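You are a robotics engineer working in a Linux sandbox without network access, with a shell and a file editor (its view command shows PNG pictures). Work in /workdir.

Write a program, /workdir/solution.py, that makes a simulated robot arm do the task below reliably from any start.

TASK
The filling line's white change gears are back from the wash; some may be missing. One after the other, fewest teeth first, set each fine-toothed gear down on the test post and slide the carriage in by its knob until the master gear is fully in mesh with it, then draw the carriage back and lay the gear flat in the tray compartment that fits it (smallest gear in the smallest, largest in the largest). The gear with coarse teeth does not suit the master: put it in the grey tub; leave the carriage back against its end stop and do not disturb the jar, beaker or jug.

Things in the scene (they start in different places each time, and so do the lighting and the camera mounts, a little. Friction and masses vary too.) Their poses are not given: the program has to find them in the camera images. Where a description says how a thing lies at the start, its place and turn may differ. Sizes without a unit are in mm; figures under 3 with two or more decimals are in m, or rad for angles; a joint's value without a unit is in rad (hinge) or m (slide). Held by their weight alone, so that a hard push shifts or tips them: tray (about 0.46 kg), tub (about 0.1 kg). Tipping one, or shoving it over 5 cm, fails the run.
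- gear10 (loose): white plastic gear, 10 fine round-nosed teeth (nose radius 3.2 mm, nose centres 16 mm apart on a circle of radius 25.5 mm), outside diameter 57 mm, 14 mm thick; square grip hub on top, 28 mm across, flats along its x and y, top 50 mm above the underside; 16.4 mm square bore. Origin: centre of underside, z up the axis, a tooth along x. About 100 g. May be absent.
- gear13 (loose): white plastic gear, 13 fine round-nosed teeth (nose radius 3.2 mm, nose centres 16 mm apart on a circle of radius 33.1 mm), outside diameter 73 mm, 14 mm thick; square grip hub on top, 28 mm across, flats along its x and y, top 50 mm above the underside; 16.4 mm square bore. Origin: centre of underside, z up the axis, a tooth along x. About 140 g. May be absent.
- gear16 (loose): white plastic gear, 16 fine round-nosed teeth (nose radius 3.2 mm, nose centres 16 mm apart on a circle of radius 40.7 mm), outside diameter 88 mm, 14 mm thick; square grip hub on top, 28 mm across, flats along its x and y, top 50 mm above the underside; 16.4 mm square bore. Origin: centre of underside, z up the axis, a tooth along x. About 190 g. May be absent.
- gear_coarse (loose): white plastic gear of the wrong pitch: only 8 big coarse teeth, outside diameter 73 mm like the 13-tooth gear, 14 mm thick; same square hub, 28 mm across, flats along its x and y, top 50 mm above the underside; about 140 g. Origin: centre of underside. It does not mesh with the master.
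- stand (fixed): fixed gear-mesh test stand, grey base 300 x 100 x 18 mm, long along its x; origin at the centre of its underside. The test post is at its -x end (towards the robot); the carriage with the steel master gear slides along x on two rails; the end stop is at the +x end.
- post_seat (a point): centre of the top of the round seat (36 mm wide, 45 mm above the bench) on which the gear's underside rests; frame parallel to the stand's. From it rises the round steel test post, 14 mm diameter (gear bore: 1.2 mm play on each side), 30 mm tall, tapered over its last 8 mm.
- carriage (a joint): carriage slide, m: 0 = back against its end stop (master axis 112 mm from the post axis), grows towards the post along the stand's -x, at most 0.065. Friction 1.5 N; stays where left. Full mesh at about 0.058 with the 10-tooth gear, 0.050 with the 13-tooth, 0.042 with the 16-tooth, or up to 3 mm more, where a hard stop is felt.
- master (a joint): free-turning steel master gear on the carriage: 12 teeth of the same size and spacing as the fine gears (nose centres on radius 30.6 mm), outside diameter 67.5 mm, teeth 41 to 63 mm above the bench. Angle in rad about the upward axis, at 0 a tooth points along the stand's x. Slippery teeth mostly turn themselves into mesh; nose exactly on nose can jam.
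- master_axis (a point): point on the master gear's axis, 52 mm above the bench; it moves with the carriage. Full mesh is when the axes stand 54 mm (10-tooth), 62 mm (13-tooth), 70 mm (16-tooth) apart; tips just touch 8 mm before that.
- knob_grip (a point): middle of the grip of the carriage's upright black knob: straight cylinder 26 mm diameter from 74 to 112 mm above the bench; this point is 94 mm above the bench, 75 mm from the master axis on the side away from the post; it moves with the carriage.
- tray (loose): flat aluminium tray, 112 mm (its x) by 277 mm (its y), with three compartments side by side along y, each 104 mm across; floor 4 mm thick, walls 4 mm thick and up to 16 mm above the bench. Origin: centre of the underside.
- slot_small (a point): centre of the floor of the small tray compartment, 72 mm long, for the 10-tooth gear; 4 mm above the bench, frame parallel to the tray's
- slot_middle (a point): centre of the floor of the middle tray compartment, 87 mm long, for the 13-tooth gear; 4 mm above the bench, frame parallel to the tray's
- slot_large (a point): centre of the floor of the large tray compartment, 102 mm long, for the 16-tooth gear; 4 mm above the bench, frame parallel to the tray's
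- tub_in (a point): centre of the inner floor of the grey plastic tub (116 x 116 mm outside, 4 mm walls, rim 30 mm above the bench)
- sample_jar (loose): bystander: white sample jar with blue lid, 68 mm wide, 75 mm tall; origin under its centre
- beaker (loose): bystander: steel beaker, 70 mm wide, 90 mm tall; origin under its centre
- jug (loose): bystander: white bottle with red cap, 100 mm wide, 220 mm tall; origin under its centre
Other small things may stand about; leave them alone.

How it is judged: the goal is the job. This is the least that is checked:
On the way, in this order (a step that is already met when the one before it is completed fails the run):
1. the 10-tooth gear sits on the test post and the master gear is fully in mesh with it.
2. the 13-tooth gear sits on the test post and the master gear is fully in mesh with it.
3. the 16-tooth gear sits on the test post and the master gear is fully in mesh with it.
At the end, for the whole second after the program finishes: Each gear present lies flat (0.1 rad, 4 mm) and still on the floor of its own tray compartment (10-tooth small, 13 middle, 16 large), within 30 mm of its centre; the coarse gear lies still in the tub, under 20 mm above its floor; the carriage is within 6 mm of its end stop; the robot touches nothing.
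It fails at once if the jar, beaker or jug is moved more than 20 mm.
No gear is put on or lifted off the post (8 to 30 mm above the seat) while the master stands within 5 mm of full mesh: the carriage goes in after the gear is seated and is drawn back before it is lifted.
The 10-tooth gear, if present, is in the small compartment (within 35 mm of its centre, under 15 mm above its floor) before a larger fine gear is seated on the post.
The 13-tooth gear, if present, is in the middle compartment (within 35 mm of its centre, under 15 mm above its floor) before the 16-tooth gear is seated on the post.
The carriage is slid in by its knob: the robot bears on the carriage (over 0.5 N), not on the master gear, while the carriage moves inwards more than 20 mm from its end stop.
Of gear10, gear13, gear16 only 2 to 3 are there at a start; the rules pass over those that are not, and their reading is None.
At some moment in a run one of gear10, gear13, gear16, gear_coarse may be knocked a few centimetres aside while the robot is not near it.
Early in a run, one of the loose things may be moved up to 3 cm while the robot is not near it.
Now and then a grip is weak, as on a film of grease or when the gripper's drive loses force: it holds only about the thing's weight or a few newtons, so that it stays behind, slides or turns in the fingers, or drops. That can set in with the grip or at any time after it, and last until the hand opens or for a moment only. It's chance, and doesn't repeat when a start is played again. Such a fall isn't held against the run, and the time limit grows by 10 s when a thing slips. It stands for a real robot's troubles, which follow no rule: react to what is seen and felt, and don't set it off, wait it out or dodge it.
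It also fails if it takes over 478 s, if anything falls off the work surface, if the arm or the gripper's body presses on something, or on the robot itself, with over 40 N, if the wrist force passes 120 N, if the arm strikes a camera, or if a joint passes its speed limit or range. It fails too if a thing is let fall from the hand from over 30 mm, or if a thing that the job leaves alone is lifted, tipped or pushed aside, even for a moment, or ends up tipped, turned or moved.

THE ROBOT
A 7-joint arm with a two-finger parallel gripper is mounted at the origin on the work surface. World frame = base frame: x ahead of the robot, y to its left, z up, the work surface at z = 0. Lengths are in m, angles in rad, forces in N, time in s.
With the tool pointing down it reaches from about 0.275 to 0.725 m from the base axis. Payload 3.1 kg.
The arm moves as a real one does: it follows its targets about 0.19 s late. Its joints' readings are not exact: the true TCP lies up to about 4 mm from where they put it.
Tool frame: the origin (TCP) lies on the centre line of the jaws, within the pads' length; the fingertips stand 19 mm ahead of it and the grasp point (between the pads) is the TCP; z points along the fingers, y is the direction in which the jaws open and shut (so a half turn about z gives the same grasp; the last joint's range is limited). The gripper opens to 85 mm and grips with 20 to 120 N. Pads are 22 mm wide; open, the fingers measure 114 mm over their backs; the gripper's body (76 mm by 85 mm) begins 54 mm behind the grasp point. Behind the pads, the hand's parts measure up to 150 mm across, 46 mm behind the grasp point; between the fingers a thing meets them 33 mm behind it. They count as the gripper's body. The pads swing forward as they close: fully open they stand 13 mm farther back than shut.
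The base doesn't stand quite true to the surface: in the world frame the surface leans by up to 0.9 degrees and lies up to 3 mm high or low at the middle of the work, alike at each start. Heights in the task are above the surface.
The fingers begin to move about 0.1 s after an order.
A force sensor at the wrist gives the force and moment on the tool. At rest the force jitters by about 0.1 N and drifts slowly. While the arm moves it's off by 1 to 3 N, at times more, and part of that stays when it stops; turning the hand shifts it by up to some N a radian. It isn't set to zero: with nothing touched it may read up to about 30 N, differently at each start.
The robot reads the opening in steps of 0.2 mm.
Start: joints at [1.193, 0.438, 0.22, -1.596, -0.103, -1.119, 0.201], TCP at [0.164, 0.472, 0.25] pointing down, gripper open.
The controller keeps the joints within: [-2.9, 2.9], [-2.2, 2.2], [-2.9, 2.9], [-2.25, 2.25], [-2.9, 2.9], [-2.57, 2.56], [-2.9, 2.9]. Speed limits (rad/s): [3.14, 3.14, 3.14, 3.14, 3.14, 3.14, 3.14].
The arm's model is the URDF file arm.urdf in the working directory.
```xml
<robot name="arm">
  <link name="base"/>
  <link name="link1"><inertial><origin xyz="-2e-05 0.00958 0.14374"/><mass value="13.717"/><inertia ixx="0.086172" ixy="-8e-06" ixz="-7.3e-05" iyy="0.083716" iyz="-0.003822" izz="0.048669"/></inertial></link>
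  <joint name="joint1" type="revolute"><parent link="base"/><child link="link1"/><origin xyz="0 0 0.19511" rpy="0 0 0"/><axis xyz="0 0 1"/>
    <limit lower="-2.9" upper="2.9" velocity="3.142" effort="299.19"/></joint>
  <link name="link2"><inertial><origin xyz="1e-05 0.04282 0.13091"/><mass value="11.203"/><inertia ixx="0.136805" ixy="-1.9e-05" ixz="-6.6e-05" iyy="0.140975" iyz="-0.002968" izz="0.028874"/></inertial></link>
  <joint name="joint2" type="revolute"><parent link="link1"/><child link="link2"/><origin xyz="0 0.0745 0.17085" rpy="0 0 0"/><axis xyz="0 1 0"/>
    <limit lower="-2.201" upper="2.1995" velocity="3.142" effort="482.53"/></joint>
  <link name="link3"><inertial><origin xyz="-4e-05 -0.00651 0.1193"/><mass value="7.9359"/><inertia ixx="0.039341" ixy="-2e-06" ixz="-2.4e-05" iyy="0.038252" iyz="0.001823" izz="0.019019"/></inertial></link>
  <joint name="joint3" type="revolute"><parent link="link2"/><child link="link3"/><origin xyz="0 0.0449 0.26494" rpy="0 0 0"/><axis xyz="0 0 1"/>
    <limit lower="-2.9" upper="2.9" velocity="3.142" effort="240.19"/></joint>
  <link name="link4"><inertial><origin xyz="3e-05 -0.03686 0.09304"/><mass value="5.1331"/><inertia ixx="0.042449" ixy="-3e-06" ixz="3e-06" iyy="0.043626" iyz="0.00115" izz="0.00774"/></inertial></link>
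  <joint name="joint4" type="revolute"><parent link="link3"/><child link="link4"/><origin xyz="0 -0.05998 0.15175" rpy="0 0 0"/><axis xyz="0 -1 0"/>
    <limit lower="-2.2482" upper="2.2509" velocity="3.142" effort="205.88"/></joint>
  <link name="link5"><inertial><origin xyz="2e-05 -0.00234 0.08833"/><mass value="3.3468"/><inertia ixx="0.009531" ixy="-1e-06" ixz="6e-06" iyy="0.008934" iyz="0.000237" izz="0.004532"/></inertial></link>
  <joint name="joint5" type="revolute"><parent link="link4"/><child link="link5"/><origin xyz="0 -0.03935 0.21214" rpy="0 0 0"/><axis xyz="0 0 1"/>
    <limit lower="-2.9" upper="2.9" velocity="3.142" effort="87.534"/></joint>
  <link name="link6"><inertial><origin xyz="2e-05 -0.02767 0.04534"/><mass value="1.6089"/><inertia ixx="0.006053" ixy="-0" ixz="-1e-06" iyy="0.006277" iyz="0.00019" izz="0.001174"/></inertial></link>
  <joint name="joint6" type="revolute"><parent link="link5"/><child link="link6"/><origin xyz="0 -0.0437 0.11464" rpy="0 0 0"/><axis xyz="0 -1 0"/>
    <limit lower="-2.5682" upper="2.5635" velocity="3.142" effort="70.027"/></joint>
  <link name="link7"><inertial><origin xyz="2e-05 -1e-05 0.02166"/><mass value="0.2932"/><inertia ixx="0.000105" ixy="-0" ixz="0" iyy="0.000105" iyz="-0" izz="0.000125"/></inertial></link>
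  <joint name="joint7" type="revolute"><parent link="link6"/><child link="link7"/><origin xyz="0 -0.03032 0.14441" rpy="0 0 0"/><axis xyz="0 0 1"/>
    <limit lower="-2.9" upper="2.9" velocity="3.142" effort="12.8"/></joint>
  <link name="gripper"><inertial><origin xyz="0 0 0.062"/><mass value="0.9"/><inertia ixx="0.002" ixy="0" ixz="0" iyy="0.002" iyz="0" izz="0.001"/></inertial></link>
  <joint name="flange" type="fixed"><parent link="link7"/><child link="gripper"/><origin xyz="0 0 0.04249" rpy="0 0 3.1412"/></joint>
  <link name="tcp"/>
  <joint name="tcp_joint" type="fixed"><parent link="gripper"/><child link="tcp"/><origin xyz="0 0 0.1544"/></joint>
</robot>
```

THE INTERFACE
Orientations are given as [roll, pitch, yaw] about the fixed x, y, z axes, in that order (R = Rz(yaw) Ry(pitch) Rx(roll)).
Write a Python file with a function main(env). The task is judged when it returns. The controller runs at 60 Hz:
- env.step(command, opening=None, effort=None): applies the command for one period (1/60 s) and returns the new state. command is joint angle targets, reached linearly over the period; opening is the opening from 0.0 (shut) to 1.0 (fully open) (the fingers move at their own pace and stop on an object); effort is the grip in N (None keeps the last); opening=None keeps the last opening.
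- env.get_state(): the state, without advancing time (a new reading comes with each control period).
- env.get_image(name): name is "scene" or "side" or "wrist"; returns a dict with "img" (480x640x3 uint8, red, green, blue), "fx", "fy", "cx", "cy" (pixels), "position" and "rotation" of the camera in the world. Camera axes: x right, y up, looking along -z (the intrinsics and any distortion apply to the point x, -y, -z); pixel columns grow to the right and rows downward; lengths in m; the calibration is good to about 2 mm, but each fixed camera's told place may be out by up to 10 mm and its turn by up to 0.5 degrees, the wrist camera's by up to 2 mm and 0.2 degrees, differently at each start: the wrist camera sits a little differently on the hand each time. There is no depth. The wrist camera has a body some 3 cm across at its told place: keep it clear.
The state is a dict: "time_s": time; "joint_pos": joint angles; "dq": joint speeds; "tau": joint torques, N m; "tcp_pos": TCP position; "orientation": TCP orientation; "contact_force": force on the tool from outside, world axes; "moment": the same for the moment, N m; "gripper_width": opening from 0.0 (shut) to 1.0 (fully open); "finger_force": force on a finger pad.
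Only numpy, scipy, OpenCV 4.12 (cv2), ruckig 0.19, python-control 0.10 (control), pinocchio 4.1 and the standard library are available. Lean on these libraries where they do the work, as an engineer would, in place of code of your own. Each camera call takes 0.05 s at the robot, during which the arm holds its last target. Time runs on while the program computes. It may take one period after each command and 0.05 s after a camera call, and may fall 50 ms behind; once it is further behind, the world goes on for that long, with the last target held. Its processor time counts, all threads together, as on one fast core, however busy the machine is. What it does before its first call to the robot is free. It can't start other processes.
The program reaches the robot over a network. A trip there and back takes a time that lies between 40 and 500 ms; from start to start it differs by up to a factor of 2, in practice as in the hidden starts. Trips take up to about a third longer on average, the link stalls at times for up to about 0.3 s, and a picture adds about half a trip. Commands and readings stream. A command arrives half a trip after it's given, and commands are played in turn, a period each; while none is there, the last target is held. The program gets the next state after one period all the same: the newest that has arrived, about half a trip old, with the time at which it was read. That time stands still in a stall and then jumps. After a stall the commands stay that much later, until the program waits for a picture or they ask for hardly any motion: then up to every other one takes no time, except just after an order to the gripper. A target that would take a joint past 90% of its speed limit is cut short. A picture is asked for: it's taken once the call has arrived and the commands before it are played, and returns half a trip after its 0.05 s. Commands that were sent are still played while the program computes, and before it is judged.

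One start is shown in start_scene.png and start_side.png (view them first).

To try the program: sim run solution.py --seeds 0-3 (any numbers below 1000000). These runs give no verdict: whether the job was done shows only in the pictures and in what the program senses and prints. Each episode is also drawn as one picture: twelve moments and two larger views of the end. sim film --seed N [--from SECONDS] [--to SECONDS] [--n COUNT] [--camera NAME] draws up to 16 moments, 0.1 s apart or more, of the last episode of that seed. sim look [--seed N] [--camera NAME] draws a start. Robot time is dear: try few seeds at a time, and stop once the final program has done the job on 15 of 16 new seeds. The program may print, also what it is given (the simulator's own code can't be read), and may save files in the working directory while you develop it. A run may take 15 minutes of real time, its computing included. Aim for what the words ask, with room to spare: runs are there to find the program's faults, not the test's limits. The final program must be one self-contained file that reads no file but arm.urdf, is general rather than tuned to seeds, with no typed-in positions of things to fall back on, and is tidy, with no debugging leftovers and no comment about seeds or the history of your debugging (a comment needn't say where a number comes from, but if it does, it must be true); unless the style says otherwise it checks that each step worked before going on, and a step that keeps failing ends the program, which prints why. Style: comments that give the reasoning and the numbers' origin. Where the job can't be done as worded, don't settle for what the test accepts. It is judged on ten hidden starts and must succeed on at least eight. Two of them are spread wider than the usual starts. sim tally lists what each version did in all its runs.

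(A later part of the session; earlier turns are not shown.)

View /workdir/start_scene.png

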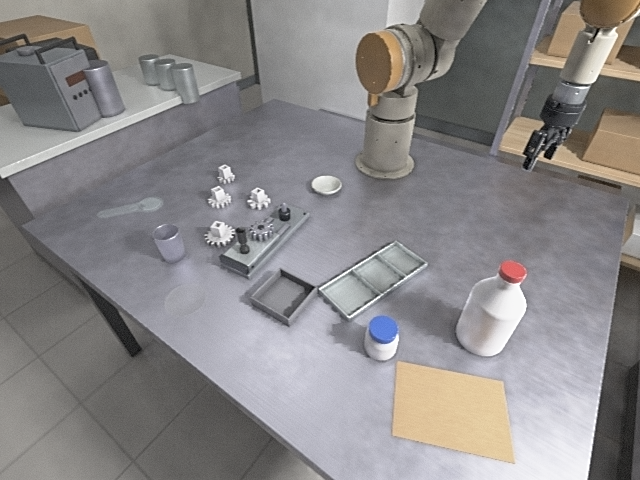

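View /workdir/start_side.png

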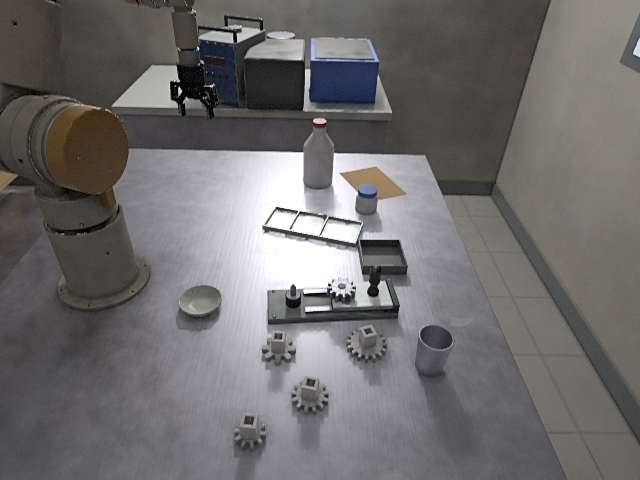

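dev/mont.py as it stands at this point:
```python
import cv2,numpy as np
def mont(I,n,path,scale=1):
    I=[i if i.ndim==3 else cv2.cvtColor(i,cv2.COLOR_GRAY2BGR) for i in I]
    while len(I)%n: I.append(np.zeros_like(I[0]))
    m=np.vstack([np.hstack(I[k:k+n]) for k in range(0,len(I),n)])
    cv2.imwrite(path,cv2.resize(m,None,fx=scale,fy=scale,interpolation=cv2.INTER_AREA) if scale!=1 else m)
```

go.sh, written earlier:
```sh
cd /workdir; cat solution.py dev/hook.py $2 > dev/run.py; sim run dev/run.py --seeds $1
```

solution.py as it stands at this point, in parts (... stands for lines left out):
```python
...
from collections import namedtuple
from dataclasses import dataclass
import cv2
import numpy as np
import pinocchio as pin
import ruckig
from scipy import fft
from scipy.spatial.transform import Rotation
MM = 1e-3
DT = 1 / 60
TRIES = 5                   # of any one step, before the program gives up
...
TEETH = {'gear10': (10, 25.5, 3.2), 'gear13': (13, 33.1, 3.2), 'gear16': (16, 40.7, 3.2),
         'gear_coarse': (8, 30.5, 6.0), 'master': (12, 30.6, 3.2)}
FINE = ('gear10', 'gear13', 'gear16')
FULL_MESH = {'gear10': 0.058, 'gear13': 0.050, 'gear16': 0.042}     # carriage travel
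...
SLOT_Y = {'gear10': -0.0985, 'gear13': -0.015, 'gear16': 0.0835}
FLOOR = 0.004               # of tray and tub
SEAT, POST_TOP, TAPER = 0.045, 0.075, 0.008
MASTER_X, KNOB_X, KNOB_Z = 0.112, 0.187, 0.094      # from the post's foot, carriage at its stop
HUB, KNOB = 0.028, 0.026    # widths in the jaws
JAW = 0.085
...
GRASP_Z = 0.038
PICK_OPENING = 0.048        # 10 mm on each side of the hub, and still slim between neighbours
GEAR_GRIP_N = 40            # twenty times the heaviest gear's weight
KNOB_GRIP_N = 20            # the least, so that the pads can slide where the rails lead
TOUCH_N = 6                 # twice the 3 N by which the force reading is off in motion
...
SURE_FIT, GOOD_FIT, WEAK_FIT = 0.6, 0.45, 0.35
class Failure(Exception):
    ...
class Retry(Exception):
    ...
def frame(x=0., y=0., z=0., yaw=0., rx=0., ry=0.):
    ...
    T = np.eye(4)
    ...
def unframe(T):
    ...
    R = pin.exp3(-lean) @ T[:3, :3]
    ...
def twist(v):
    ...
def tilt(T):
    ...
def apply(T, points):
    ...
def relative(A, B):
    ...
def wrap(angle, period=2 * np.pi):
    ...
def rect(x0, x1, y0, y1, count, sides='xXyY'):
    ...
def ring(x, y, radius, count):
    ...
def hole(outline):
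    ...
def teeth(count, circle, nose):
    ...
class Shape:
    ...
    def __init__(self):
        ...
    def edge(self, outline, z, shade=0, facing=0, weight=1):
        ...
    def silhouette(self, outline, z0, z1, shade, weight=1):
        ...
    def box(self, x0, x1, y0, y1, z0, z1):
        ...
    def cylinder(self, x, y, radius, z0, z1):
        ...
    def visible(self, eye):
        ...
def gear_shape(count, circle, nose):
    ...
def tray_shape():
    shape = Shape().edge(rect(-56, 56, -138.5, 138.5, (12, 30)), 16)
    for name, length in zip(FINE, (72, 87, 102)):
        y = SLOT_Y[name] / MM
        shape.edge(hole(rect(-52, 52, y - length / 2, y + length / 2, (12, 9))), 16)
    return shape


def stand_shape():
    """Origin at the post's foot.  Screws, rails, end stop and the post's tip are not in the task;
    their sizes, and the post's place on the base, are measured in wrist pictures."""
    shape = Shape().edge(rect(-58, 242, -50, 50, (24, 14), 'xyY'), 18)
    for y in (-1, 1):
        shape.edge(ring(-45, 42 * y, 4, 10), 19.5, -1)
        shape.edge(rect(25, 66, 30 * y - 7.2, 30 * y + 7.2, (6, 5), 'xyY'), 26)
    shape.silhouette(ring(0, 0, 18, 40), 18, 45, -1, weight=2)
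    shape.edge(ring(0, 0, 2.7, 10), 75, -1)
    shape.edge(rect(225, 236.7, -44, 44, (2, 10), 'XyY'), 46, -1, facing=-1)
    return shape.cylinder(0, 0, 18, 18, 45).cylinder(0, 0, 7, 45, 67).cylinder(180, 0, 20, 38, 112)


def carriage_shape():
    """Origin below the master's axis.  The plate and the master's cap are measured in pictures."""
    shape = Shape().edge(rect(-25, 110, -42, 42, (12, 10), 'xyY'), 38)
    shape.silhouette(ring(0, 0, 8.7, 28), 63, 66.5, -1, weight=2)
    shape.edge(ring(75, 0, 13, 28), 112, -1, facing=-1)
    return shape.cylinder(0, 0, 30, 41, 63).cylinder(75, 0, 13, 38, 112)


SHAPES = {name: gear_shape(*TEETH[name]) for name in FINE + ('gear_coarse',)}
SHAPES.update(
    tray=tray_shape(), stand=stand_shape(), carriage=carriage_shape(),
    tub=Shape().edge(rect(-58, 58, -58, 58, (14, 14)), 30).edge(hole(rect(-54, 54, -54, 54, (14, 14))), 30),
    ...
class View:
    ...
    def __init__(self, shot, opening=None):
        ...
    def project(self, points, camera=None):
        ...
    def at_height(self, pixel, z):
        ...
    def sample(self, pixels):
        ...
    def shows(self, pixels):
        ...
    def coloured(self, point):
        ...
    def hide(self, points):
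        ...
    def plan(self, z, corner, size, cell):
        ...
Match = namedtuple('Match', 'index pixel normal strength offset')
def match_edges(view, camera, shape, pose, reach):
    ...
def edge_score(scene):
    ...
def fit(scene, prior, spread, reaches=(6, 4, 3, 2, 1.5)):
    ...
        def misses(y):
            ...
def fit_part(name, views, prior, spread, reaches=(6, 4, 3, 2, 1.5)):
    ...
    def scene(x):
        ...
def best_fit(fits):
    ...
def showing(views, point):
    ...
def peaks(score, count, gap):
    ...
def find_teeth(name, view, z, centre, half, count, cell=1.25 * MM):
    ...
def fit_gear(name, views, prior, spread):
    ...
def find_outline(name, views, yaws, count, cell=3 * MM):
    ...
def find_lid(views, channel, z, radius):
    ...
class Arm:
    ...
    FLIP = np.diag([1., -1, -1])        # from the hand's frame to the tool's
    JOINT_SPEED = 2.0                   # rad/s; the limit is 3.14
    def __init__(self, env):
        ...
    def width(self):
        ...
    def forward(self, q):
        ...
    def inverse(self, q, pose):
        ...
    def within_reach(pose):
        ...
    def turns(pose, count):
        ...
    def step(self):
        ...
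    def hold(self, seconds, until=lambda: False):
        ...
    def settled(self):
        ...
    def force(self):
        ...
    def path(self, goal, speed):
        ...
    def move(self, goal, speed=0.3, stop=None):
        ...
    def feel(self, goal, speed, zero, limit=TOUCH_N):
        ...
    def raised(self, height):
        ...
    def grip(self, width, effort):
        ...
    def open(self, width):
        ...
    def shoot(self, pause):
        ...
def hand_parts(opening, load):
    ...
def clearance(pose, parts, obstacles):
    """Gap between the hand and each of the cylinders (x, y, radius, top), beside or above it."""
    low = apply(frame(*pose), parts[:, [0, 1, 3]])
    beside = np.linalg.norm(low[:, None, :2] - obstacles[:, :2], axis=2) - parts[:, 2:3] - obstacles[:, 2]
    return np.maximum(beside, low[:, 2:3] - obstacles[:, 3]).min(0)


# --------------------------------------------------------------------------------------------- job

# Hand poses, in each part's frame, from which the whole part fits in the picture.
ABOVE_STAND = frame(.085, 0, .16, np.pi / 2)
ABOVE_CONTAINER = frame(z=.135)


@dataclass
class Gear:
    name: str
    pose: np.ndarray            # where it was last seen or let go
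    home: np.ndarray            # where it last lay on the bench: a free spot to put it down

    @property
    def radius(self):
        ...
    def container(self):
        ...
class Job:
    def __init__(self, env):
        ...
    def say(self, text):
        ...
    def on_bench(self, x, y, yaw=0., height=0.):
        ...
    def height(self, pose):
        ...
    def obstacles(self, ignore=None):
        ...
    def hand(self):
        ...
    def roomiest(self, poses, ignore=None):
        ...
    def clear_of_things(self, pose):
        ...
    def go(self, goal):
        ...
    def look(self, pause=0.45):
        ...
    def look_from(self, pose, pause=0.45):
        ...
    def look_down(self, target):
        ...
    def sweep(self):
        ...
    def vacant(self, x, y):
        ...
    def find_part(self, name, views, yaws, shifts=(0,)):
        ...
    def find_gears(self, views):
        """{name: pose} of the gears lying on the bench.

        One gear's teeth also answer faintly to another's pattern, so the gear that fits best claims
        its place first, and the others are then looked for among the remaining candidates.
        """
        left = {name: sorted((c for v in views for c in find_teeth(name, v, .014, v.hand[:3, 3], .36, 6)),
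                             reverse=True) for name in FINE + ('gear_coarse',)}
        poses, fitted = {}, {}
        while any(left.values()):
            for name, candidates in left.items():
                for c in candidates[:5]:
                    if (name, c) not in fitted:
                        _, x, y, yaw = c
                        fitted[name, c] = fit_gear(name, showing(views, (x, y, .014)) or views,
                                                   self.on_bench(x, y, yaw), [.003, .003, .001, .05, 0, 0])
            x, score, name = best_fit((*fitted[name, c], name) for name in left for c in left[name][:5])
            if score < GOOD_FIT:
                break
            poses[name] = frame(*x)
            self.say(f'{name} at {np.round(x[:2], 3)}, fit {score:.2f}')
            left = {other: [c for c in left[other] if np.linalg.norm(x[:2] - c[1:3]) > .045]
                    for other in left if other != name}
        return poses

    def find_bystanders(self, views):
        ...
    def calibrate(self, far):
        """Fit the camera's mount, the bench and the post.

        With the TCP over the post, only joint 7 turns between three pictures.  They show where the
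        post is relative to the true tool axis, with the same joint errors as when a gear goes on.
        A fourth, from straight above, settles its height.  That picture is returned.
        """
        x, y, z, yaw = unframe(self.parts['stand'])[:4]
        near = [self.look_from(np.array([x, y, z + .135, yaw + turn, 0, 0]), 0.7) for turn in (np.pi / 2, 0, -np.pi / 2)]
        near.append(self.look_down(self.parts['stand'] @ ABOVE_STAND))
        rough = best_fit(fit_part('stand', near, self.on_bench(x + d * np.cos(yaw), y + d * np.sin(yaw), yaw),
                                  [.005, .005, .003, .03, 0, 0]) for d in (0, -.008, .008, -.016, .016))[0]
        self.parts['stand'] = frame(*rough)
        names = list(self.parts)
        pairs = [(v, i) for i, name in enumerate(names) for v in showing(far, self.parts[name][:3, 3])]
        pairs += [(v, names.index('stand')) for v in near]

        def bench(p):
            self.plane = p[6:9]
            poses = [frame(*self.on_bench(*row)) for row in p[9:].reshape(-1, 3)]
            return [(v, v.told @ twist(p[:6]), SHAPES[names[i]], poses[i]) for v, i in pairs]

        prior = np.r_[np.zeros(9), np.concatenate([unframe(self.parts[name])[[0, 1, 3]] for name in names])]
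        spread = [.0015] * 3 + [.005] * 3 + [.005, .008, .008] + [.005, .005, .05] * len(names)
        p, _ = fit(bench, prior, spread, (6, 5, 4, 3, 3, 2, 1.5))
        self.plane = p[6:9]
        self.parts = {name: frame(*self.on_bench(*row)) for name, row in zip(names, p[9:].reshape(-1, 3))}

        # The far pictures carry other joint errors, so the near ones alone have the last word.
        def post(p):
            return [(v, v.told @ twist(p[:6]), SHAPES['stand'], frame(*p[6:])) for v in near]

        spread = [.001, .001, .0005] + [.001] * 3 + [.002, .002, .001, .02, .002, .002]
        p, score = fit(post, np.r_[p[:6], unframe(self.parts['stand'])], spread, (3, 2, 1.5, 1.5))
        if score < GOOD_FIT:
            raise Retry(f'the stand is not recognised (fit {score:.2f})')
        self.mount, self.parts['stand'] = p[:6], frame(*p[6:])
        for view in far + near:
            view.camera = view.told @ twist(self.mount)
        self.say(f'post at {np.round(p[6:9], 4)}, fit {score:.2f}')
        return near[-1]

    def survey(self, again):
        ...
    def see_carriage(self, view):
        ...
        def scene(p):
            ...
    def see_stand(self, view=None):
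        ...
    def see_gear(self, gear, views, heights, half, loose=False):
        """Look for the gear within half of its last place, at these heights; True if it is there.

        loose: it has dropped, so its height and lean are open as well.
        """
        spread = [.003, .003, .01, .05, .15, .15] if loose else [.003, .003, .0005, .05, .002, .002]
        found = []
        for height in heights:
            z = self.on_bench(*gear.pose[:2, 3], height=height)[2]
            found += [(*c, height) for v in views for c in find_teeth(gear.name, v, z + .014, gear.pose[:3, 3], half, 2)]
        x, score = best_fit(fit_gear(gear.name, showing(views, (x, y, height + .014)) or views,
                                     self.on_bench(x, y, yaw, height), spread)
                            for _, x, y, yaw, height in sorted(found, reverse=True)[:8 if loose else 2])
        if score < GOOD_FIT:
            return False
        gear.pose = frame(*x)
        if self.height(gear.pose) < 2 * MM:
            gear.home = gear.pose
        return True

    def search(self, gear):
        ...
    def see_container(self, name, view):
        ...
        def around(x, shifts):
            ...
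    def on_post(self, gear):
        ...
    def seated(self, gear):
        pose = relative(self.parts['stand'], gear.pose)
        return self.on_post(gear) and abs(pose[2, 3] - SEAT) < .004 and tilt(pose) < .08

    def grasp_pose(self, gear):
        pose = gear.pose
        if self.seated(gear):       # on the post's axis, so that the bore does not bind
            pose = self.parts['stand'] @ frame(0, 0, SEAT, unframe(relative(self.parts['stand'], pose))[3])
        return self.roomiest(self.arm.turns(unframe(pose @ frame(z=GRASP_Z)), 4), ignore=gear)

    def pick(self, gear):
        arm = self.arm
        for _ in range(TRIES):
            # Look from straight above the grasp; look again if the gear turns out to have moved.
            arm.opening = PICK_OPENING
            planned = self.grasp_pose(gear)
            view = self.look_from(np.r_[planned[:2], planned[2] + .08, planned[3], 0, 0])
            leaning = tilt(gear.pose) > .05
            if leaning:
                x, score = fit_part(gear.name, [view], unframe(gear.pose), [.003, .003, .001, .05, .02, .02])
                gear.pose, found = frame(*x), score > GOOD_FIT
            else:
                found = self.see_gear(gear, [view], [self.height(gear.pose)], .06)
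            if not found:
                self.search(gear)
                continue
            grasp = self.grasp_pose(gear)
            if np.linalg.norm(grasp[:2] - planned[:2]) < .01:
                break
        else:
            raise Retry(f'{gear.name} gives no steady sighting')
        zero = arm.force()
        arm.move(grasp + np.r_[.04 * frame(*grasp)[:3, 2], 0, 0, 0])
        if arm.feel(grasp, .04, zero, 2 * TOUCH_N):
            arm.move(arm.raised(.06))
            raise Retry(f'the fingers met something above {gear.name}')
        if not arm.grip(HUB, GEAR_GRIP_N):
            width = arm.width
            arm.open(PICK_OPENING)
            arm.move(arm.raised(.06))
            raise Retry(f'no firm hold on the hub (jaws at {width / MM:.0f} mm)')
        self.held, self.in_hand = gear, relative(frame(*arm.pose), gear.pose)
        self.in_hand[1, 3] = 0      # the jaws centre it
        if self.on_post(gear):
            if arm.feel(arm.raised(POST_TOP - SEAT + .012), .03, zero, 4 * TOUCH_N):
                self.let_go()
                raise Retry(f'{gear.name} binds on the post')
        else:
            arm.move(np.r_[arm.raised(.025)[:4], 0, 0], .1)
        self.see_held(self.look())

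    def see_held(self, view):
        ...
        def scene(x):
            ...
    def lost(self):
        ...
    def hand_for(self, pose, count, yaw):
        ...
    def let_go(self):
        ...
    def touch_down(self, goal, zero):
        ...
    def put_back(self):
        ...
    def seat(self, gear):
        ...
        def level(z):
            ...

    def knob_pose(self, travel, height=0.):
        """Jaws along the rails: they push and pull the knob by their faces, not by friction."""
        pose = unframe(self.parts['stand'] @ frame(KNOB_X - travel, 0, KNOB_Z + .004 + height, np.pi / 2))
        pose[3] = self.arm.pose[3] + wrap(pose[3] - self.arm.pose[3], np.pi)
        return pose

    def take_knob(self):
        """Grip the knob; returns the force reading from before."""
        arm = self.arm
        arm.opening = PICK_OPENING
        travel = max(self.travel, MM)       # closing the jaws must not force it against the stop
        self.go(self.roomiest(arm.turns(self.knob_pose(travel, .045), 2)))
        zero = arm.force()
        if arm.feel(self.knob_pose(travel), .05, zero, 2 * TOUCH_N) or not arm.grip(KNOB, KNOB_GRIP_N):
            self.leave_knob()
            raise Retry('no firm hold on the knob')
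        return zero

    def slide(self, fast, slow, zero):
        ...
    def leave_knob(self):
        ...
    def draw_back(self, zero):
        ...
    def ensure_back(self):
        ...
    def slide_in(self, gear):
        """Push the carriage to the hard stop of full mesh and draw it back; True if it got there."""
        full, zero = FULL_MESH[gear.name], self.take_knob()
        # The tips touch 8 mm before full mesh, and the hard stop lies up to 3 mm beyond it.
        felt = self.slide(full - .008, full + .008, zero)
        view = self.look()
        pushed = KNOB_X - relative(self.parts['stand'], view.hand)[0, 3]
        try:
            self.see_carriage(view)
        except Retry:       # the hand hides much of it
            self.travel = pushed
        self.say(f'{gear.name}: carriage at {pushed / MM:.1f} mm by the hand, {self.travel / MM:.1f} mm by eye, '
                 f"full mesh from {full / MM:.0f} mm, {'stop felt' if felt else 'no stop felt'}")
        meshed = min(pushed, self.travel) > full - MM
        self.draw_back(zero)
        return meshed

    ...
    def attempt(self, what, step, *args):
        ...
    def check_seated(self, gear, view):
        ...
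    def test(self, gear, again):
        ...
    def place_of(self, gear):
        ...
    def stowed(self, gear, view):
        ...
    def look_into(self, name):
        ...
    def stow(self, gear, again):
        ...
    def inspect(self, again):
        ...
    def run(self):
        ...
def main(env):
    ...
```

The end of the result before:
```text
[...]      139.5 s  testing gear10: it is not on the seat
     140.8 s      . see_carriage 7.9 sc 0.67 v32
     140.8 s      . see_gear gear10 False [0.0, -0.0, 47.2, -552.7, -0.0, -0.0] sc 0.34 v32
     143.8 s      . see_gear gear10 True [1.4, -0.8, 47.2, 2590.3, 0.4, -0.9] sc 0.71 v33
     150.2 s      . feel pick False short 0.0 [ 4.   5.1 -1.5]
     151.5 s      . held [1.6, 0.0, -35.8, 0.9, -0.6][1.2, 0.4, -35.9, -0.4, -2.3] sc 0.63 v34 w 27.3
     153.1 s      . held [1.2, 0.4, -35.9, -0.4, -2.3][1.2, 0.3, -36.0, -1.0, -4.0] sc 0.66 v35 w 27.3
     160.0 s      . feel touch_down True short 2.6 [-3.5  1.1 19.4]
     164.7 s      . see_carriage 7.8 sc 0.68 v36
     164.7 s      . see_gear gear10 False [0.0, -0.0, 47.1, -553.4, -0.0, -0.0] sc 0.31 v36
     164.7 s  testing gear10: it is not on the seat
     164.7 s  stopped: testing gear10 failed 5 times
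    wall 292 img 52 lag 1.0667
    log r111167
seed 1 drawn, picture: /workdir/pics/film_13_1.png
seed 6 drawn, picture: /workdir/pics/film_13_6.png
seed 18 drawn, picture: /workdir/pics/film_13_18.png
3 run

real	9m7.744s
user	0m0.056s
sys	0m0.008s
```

```bash
cd /workdir/dev; python - <<'E'
import pickle;from mont import *
I=[]
for n,ks in [('r111167',[16,18,12]),('r110344',[21,22,39]),('r110154',[36,49,50])]:
    L=pickle.load(open(f'data/{n}.pkl','rb'))
    I+=[L['views'][k]['shot']['img'][:340,:,::-1] for k in ks]
mont(I,3,'m.png')
E
```

View /workdir/dev/m.png

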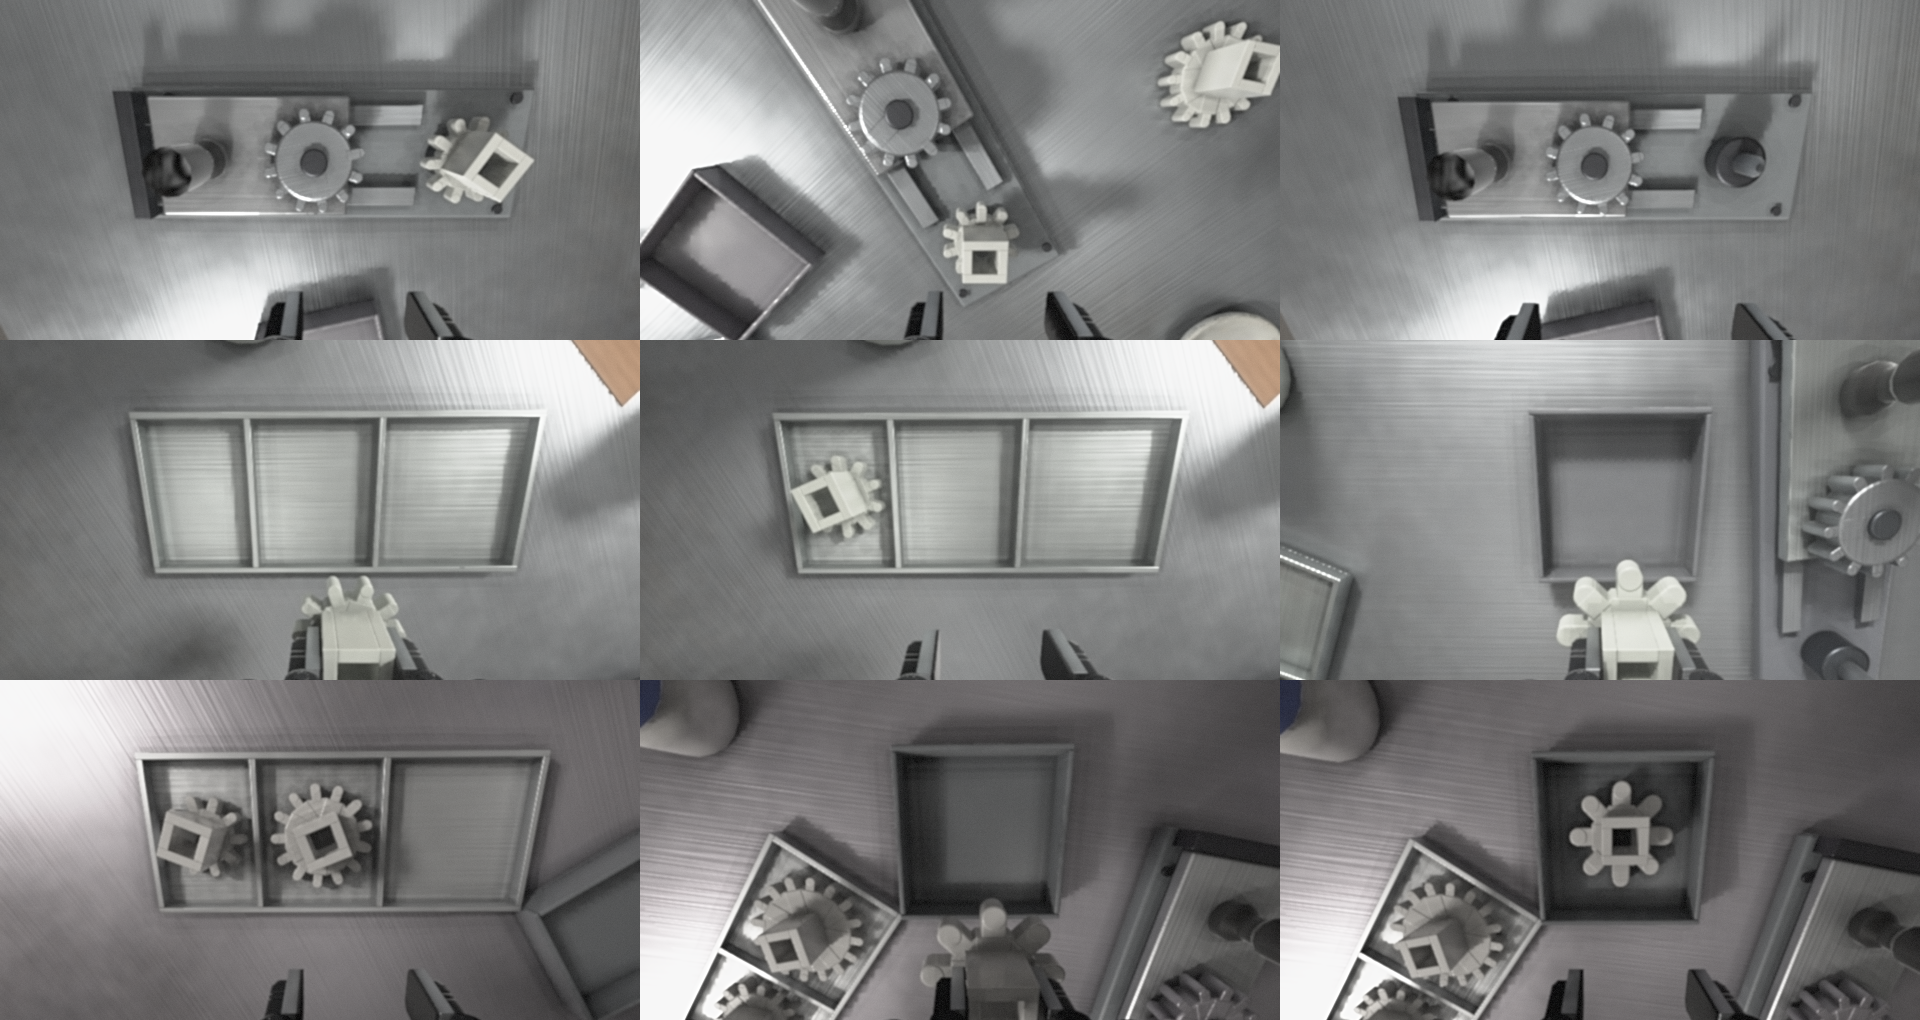

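```bash
cd /workdir; cat > dev/ed.py <<'E'
class Ed:
    def __init__(s,p): s.p=p; s.s=open(p).read()
    def rep(s,a,b):
        assert s.s.count(a)==1,(s.s.count(a),a); s.s=s.s.replace(a,b)
    def between(s,a,b,new):
        assert s.s.count(a)==1,(s.s.count(a),a); i=s.s.index(a); j=s.s.index(b,i); s.s=s.s[:i]+new+s.s[j:]
    def save(s): open(s.p,'w').write(s.s)
E
cat > dev/t7.py <<'E'
import sys; sys.path.insert(0,'/workdir')
import numpy as np, pickle, cv2, functools
from solution import *
np.set_printoptions(precision=1,suppress=True,linewidth=200)
keys=dict(bx=-58,by=50,bz=18,sx=-45,sy=42,sz=19.5,rx=25,rw=7.2,rz=26,sr=18,sh=45,tr=2.7,tz=75,ex=236.7,ey=44,ez=46,dn=0)
@functools.lru_cache(200)
def shp(t):
    g=dict(zip(keys,t))
    shape = Shape().edge(rect(g['bx'], 242, -g['by'], g['by'], (24, 14), 'xyY'), g['bz'])
    for y in (-1, 1):
        shape.edge(ring(g['sx'], g['sy'] * y, 4, 10), g['sz'], -1)
        shape.edge(rect(g['rx'], 66, 30 * y - g['rw'], 30 * y + g['rw'], (6, 5), 'xyY'), g['rz'])
    shape.silhouette(ring(0, 0, g['sr'], 40), 18, g['sh'], -1, weight=2)
    shape.edge(ring(0, 0, g['tr'], 10), g['tz'], -1)
    shape.edge(rect(225, g['ex'], -g['ey'], g['ey'], (2, 10), 'XyY'), g['ez'], -1, facing=-1)
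    return shape.cylinder(0, 0, 18, 18, 45).cylinder(0, 0, 7, 45, 67).cylinder(180, 0, 20, 38, 112)
print(list(keys))
for n in sys.argv[1:]:
    L=pickle.load(open(f'data/{n}.pkl','rb')); J=L['job']; st=J['parts']['stand']; V=[]
    for k,d in enumerate(L['views']):
        if d['opening'] is None: continue
        v=View(d['shot'],d['opening']); h=relative(st,v.told)[:3,3]
        gear=any(w in d['who'] for w in('slide_in','stow')) or (d['who'][-4:-2]==['see_stand','look_down'] )
        if np.hypot(h[0]-.08,h[1])<.22 and not 'slide_in' in d['who'] and (k<13 or 'seat' in d['who']): V.append(v)
    g0=np.array(list(keys.values()),float)
    sc=lambda p:[(v,v.told@twist(p[:6]),shp(tuple(p[12:])),st@frame(*p[6:12])) for v in V]
    sg=np.ones(len(keys)); sg[[2,10,12,-1]]=0
    for free in (0,1):
        p,s=fit(sc,np.r_[J['mount'],np.zeros(6),g0],np.r_[[.001]*3,[.003]*3,[.003]*3,.01,.005,.005,sg*free],(3,3,2,2,1.5,1.5))
        print(n,len(V),p[:6]*1e3,p[6:12]*1e3,p[12:]-g0 if free else '',round(s,2))
E
cd dev; OMP_NUM_THREADS=1 python t7.py r110344 r110154 r111167
```

```text
['bx', 'by', 'bz', 'sx', 'sy', 'sz', 'rx', 'rw', 'rz', 'sr', 'sh', 'tr', 'tz', 'ex', 'ey', 'ez', 'dn']
r110344 8 [ 1.7 -0.4 -0.   5.3 -0.8  5.4] [-0.2  0.1 -0.3 -3.4  0.1  4.9]  0.58
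r110344 8 [1.5 0.  0.2 6.4 0.2 5.5] [ 0.  -0.   0.2 -2.7 -1.3  1.8] [ 0.  -0.4  0.  -0.5 -0.2  0.1 -0.2 -0.1 -0.7 -0.2  0.  -0.3  0.  -0.1 -0.1 -0.1  0. ] 0.61
r110154 9 [-0.7 -0.5 -0.   2.9  0.   6. ] [-0.   0.   0.1 -0.4 -1.2  1.4]  0.55
r110154 9 [-0.5  0.   0.3  4.  -0.4  5.8] [ 0.1 -0.1  1.   0.1 -3.9  1.2] [-0.9 -0.3  0.   0.2  0.1 -0.1 -0.2  0.  -0.7 -0.3  0.  -0.3  0.   0.3  0.1  0.2  0. ] 0.58
r111167 11 [-0.2 -2.2 -0.6  1.1 -1.3  3.1] [-0.2 -0.   0.1 -1.5 -4.1  0.9]  0.56
r111167 11 [-0.4 -1.3 -0.2  3.   0.5  2.8] [ 0.1  0.1  0.7 -0.8 -3.6 -0.4] [-0.6 -0.2  0.  -0.1 -0.1 -0.1  0.4  0.2  0.1 -0.3  0.  -0.4  0.   0.3  0.8  0.2  0. ] 0.62
```

```bash
cd /workdir; python - <<'E'
import sys; sys.path.insert(0,'dev')
from ed import *
e=Ed('solution.py')
e.rep('''    shape = Shape().edge(rect(-56, 56, -138.5, 138.5, (12, 30)), 16)''','''    """The tops of the walls catch more light than their sides, which tells inner from outer edges."""
    shape = Shape().edge(rect(-56, 56, -138.5, 138.5, (12, 30)), 16, 1)''')
e.rep("(12, 9))), 16)","(12, 9))), 16, 1)")
e.rep("(14, 14))), 30),","(14, 14))), 30, 1),")
e.rep("rect(-58, 242, -50, 50, (24, 14), 'xyY')","rect(-58.3, 242, -49.7, 49.7, (24, 14), 'xyY')")
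e.rep("(6, 5), 'xyY'), 26)","(6, 5), 'xyY'), 25.7)")
e.rep("ring(0, 0, 18, 40), 18, 45","ring(0, 0, 17.7, 40), 18, 45")
e.rep("ring(0, 0, 2.7, 10)","ring(0, 0, 2.4, 10)")
e.rep("their sizes, and the post's place on the base, are measured in wrist pictures.","their sizes, the post's place on the base and the rounding of edges are measured in pictures.")
e.rep("ABOVE_STAND = frame(.085,","ABOVE_STAND = frame(.07,")
e.between("        x, score = best_fit(fit_gear(gear.name, showing(views, (x, y, height","        if score < GOOD_FIT:\n            return False",'''        starts = [self.on_bench(x, y, yaw, height) for _, x, y, yaw, height in sorted(found, reverse=True)[:10 if loose else 3]]
        # Seen at a slant the hub hides too many teeth for the pattern, so its last place is tried as well.
        last = unframe(gear.pose)
        starts += [self.on_bench(*last[:2], last[3] + k * np.pi / 2 / TEETH[gear.name][0], heights[0]) for k in range(4)]
        x, score = best_fit(fit_gear(gear.name, showing(views, start) or views, start, spread) for start in starts)
''')
e.rep("[self.height(gear.pose)], .06)","[self.height(gear.pose)], .11)")
e.rep("abs(pose[2, 3] - SEAT) < .004 and tilt(pose) < .08","abs(pose[2, 3] - SEAT) < .006 and tilt(pose) < .1")
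e.rep('''        felt = self.slide(full - .008, full + .008, zero)
''','''        felt = self.slide(full - .008, full + .008, zero)
        if self.knob_travel() < full:       # a harder push may yet turn the teeth past each other
            felt = self.arm.feel(self.knob_pose(full + .008), .006, zero, 3 * TOUCH_N)
''')
e.rep("        pushed = KNOB_X - relative(self.parts['stand'], view.hand)[0, 3]\n","        pushed = self.knob_travel()\n")
e.rep("    def take_knob(self):",'''    def knob_travel(self):
        """The carriage's travel, going by the hand on its knob."""
        return KNOB_X - relative(self.parts['stand'], frame(*self.arm.state['tcp_pos']))[0, 3]

    def take_knob(self):''')
e.rep("        meshed = min(pushed, self.travel) > full - MM\n","        # Both measures are good to about 1.5 mm; a jam stops the carriage some 8 mm short.\n        meshed = min(pushed, self.travel) > full - 1.5 * MM\n")
e.rep("        return self.roomiest(self.arm.turns(unframe(pose @ frame(z=GRASP_Z)), 4), ignore=gear)",'''        grasps = self.arm.turns(unframe(pose @ frame(z=GRASP_Z)), 4)
        if gear.blocked is not None:
            grasps = [grasp for grasp in grasps if abs(wrap(grasp[3] - gear.blocked, np.pi)) > .5]
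        return self.roomiest(grasps, ignore=gear)''')
e.rep("            arm.move(arm.raised(.06))\n            raise Retry(f'the fingers met","            arm.move(arm.raised(.06))\n            gear.blocked = grasp[3]\n            raise Retry(f'the fingers met")
e.rep("        self.in_hand[1, 3] = 0      # the jaws centre it\n","        self.in_hand[1, 3] = 0      # the jaws centre it\n        gear.blocked = None\n")
e.rep("a free spot to put it down\n","a free spot to put it down\n    blocked: float = None       # yaw of a grasp in which the fingers met something\n")
e.save()
E
cat > dev/inj.py <<'E'

# fault injection: the jaws flick open, unknown to the job
_main = main
class Faulty:
    def __init__(s, env): s.env = env; s.wait = None; s.left = 0
    def get_state(s): return s.env.get_state()
    def get_image(s, n): return s.env.get_image(n)
    def step(s, q, opening=None, effort=None):
        if s.wait is not None:
            s.wait -= 1
            if s.wait <= 0: s.wait = None; s.left = 14; print('   >>> DROP', np.round(s.env.get_state()['tcp_pos'], 3))
        if s.left: s.left -= 1; opening = .42
        return s.env.step(q, opening=opening, effort=effort)
def main(env):
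    F = Faulty(env); rng = np.random.default_rng(int(abs(env.get_state()['contact_force'][0]) * 1e4)); n = [0]
    go = Job.go
    def g(self, goal):
        if self.held and np.linalg.norm(goal[:2] - self.arm.pose[:2]) > .1:
            n[0] += 1
            if n[0] % 2 == 1: F.wait = int(rng.uniform(10, 140))
        go(self, goal)
    Job.go = g
    _main(F)
E
time bash dev/go.sh 18,11,15 dev/inj.py | grep -v "see_carriage\|feel slide"
```

```text
seed 18: ran (168.44 s, 9.19 s of it while the program computed)
  peaks (forces smoothed over 0.04 s; joint_speed as a share of its limit): {'wrist_N': 32.25, 'joint_speed': 0.59}
  printed:
      17.0 s  stand at [0.511 0.013], fit 0.60
      17.0 s  tray at [0.473 0.36 ], fit 0.60
      17.0 s  tub at [0.631 0.2  ], fit 0.58
      17.0 s  bystanders (x, y, radius, top): [[0.55, 0.51, 0.07, 0.22], [0.55, 0.55, 0.07, 0.22], [0.72, 0.33, 0.05, 0.08], [0.72, 0.34, 0.05, 0.08], [0.75, -0.19, 0.06, 0.09], [0.67, 0.32, 0.06, 0.09]]
      35.9 s  post at [ 0.5105  0.0158 -0.    ], fit 0.66
      35.9 s      . calibrate [-0.2, -1.2, -0.1, 3.7, -0.2, 3.3][3.7, -7.1, 1.3][510.5, 15.8, -0.0, -151.1, 0.7, 7.2]
      35.9 s  gear13 at [ 0.486 -0.194], fit 0.74
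      35.9 s  gear10 at [ 0.519 -0.296], fit 0.69
      35.9 s  gear_coarse at [ 0.41  -0.322], fit 0.68
      42.4 s      . see_gear gear10 True [520.2, -296.0, -0.4, 1624.8, 1.0, 7.0] sc 0.70 v13
      48.3 s      . held [-0.0, 0.0, -38.0, 0.0, -0.0][-0.7, 0.0, -38.5, -0.3, 0.2] sc 0.64 v14 w 27.3
       >>> DROP [ 0.519 -0.295  0.085]
      53.3 s      . held [-0.7, 0.0, -38.5, -0.3, 0.2][-0.7, 0.0, -38.5, -0.3, 0.2] sc 0.11 v15 w 44.3
      53.3 s  testing gear10: gear10 slipped out of the hand
      56.9 s      . see_gear gear10 False [518.5, -251.4, -0.3, -0.0, 1.3, 7.1] sc 0.00 v16
      60.5 s      . see_gear gear10 True [531.5, -335.0, -0.7, 1679.7, 1.4, 7.0] sc 0.64 v17
      63.5 s      . see_gear gear10 True [532.4, -335.3, -1.2, 1680.8, 1.7, 7.2] sc 0.68 v18
      69.6 s      . held [0.0, 0.0, -38.0, 0.0, 0.0][-0.2, 0.2, -38.8, -0.4, -5.1] sc 0.65 v19 w 27.3
      73.8 s      . held [-0.2, 0.2, -38.8, -0.4, -5.1][-0.1, 0.2, -38.7, -0.6, -7.9] sc 0.69 v20 w 27.3
      80.6 s      . feel touch_down True short 1.3 [-3.3  0.9 16.6]
      85.6 s      . see_gear gear10 True [1.0, 0.1, 45.2, -1184.5, 1.8, -0.7] sc 0.74 v21
      97.8 s  gear10: carriage at 60.5 mm by the hand, 60.0 mm by eye, full mesh from 58 mm, stop felt
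     105.9 s      . see_gear gear10 True [-1.5, 1.2, 45.3, -1031.0, 2.0, -0.8] sc 0.72 v23
     108.9 s      . see_gear gear10 True [-1.5, 0.7, 45.4, -1033.6, 1.1, -0.5] sc 0.76 v24
     115.7 s      . feel pick False short 0.0 [ 8.9  3.3 -2.9]
     117.0 s      . held [-0.9, 0.0, -37.6, 0.7, -1.0][-0.8, 0.1, -37.5, 0.4, -7.2] sc 0.68 v25 w 27.3
       >>> DROP [0.511 0.026 0.137]
     121.5 s      . held [-0.8, 0.1, -37.5, 0.4, -7.2][-0.8, 0.1, -37.5, 0.4, -7.2] sc 0.06 v26 w 44.3
     121.5 s  stowing gear10: gear10 slipped out of the hand
     124.3 s      . see_gear gear10 False [455.6, 280.9, 0.8, -0.0, 1.3, 7.1] sc 0.14 v27
     124.3 s  searching for gear10
     135.7 s      . see_gear gear10 False [455.6, 280.9, 0.8, -0.0, 1.3, 7.1] sc 0.10 v28
     152.7 s  gear13 at [ 0.486 -0.194], fit 0.75
     152.7 s  gear_coarse at [ 0.41  -0.322], fit 0.68
     166.2 s      . see_gear gear10 False [455.6, 280.9, 0.8, -0.0, 1.3, 7.1] sc 0.11 v37
     166.2 s  stopped: gear10 is nowhere to be seen with its hub up
    wall 296 img 55 lag 1.0667
    log r111167
seed 11: ran (109.3 s, 5.5 s of it while the program computed)
  peaks (forces smoothed over 0.04 s; joint_speed as a share of its limit): {'wrist_N': 5.61, 'joint_speed': 0.58}
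  printed:
      15.0 s  stand at [ 0.515 -0.118], fit 0.52
      15.0 s  tray at [0.545 0.319], fit 0.55
      15.0 s  tub at [0.552 0.119], fit 0.54
      15.0 s  bystanders (x, y, radius, top): [[0.41, 0.55, 0.07, 0.22], [0.42, 0.58, 0.07, 0.22], [0.7, 0.37, 0.05, 0.08], [0.71, -0.28, 0.06, 0.09]]
      31.1 s  post at [ 0.5157 -0.1144 -0.0025], fit 0.61
      31.1 s      . calibrate [-0.3, -1.2, -0.1, 5.4, -1.8, 2.5][3.3, -10.1, 3.7][515.7, -114.4, -2.5, -167.9, 3.5, 9.9]
      31.1 s  gear16 at [ 0.462 -0.249], fit 0.73
      31.1 s  gear13 at [ 0.565 -0.294], fit 0.72
      31.1 s  gear10 at [ 0.465 -0.434], fit 0.69
      31.1 s  gear_coarse at [ 0.363 -0.325], fit 0.69
      37.1 s      . see_gear gear10 True [465.7, -434.3, -3.0, 603.4, 3.1, 10.2] sc 0.63 v13
      42.4 s      . held [0.0, 0.0, -38.0, -0.0, 0.0][-0.2, 0.1, -38.8, 0.1, -3.5] sc 0.57 v14 w 27.3
       >>> DROP [ 0.464 -0.43   0.126]
      46.9 s      . held [-0.2, 0.1, -38.8, 0.1, -3.5][-0.2, 0.1, -38.8, 0.1, -3.5] sc 0.10 v15 w 44.3
      46.9 s  testing gear10: gear10 slipped out of the hand
      50.2 s      . see_gear gear10 False [502.3, -214.6, -2.6, 0.0, 3.7, 10.1] sc 0.11 v16
      54.2 s      . see_gear gear10 False [502.3, -214.6, -2.6, 0.0, 3.7, 10.1] sc 0.11 v17
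      54.2 s  searching for gear10
      64.2 s      . see_gear gear10 True [444.1, -292.1, 32.1, 2797.2, -53.8, 15.7] sc 0.47 v18
      64.2 s  gear10 at [ 0.444 -0.292  0.032], leaning 0.06
      73.3 s  testing gear10: no firm hold on the hub (jaws at 0 mm)
      76.3 s      . see_gear gear10 False [444.6, -291.1, 32.1, 2795.5, -34.0, 3.4] sc 0.00 v22
      79.0 s      . see_gear gear10 True [444.6, -290.8, 32.1, -2233.7, 3.7, 10.3] sc 0.54 v23
      84.5 s  testing gear10: no firm hold on the hub (jaws at 0 mm)
      87.4 s      . see_gear gear10 False [444.6, -290.8, 32.1, -2233.7, 3.7, 10.3] sc 0.00 v24
      90.2 s      . see_gear gear10 True [444.5, -290.9, 31.9, 1534.0, 3.7, 10.1] sc 0.51 v25
      95.9 s  testing gear10: no firm hold on the hub (jaws at 0 mm)
      98.9 s      . see_gear gear10 False [444.5, -290.9, 31.9, 1534.0, 3.7, 10.1] sc 0.00 v26
     101.7 s      . see_gear gear10 True [444.6, -290.9, 31.9, 2166.0, 3.9, 9.9] sc 0.55 v27
     107.6 s  testing gear10: no firm hold on the hub (jaws at 0 mm)
     107.6 s  stopped: testing gear10 failed 5 times
    wall 178 img 26 lag 0.8500000000000001
    log r109294
seed 15: ran (151.19 s, 11.03 s of it while the program computed)
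  peaks (forces smoothed over 0.04 s; joint_speed as a share of its limit): {'wrist_N': 33.02, 'joint_speed': 0.6}
  printed:
      14.7 s  stand at [0.486 0.018], fit 0.61
      14.7 s  tray at [0.465 0.402], fit 0.68
      14.7 s  tub at [0.637 0.263], fit 0.54
      14.7 s  bystanders (x, y, radius, top): [[0.5, 0.56, 0.07, 0.22], [0.51, 0.57, 0.07, 0.22], [0.76, 0.32, 0.05, 0.08], [0.76, 0.31, 0.05, 0.08], [0.65, 0.6, 0.06, 0.09]]
      31.3 s  post at [ 4.88e-01  1.95e-02 -4.00e-04], fit 0.64
      31.3 s      . calibrate [1.7, 0.8, 0.5, 7.8, 1.0, 5.1][3.2, -7.1, 3.2][488.0, 19.5, -0.4, -39.8, 2.6, 7.1]
      31.3 s  gear16 at [ 0.489 -0.505], fit 0.64
      31.3 s  gear13 at [ 0.585 -0.368], fit 0.64
      31.3 s  gear_coarse at [ 0.371 -0.232], fit 0.61
      37.9 s      . see_gear gear13 True [586.5, -367.9, -2.7, -1675.4, 2.6, 7.2] sc 0.56 v13
      43.0 s      . held [-0.0, 0.0, -38.0, 0.0, -0.0][-0.5, -0.2, -38.4, 0.1, -2.0] sc 0.64 v14 w 27.3
       >>> DROP [ 0.568 -0.298  0.128]
      47.6 s      . held [-0.5, -0.2, -38.4, 0.1, -2.0][-0.5, -0.2, -38.4, 0.1, -2.0] sc 0.12 v15 w 44.3
      47.6 s  testing gear13: gear13 slipped out of the hand
      50.8 s      . see_gear gear13 False [512.0, -63.9, -0.6, 0.0, 3.2, 7.1] sc 0.06 v16
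      54.0 s      . see_gear gear13 True [529.8, -139.3, -1.0, -965.8, 2.8, 6.6] sc 0.81 v17
      56.1 s      . see_gear gear13 True [529.8, -138.8, -1.4, -966.2, 2.4, 6.2] sc 0.66 v18
      61.6 s      . held [0.0, 0.0, -38.0, 0.0, -0.0][-0.7, -0.1, -38.1, -0.2, -1.9] sc 0.61 v19 w 27.3
      64.8 s      . held [-0.7, -0.1, -38.1, -0.2, -1.9][-0.7, -0.1, -38.0, -0.2, -1.9] sc 0.66 v20 w 27.3
      71.4 s      . feel touch_down True short 0.8 [-3.4  1.5 13. ]
      76.0 s      . see_gear gear13 True [0.7, 0.1, 45.4, -282.1, -0.7, -0.5] sc 0.76 v21
      86.5 s  gear13: carriage at 53.1 mm by the hand, 53.6 mm by eye, full mesh from 50 mm, stop felt
      93.4 s      . see_gear gear13 True [-1.4, -0.8, 45.6, -229.5, 0.1, 0.1] sc 0.75 v23
      96.5 s      . see_gear gear13 True [-1.1, -0.9, 45.7, -227.9, 0.5, -1.3] sc 0.81 v24
     102.3 s      . feel pick False short 0.0 [ 8.7 -1.2 -3.8]
     103.3 s      . held [-0.9, 0.0, -37.3, 0.8, -1.2][-1.3, 0.0, -37.6, 0.1, -1.8] sc 0.72 v25 w 27.3
       >>> DROP [0.455 0.266 0.14 ]
     107.6 s      . held [-1.3, 0.0, -37.6, 0.1, -1.8][-1.3, 0.0, -37.6, 0.1, -1.8] sc 0.12 v26 w 44.3
     107.6 s  stowing gear13: gear13 slipped out of the hand
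     110.2 s      . see_gear gear13 False [442.0, 350.2, 1.2, 0.0, 3.2, 7.1] sc 0.10 v27
     110.2 s  searching for gear13
     120.3 s      . see_gear gear13 False [442.0, 350.2, 1.2, 0.0, 3.2, 7.1] sc 0.15 v28
     135.5 s  gear_coarse at [ 0.466 -0.286], fit 0.64
     135.5 s  gear16 at [ 0.489 -0.505], fit 0.63
     148.3 s      . see_gear gear13 False [442.0, 350.2, 1.2, 0.0, 3.2, 7.1] sc 0.14 v37
     148.3 s  stopped: gear13 is nowhere to be seen with its hub up
    wall 273 img 37 lag 0.7833
    log r109955
seed 11 drawn, picture: /workdir/pics/film_16_11.png
seed 15 drawn, picture: /workdir/pics/film_16_15.png
seed 18 drawn, picture: /workdir/pics/film_16_18.png
3 run

real	5m5.756s
user	0m0.043s
sys	0m0.005s
```

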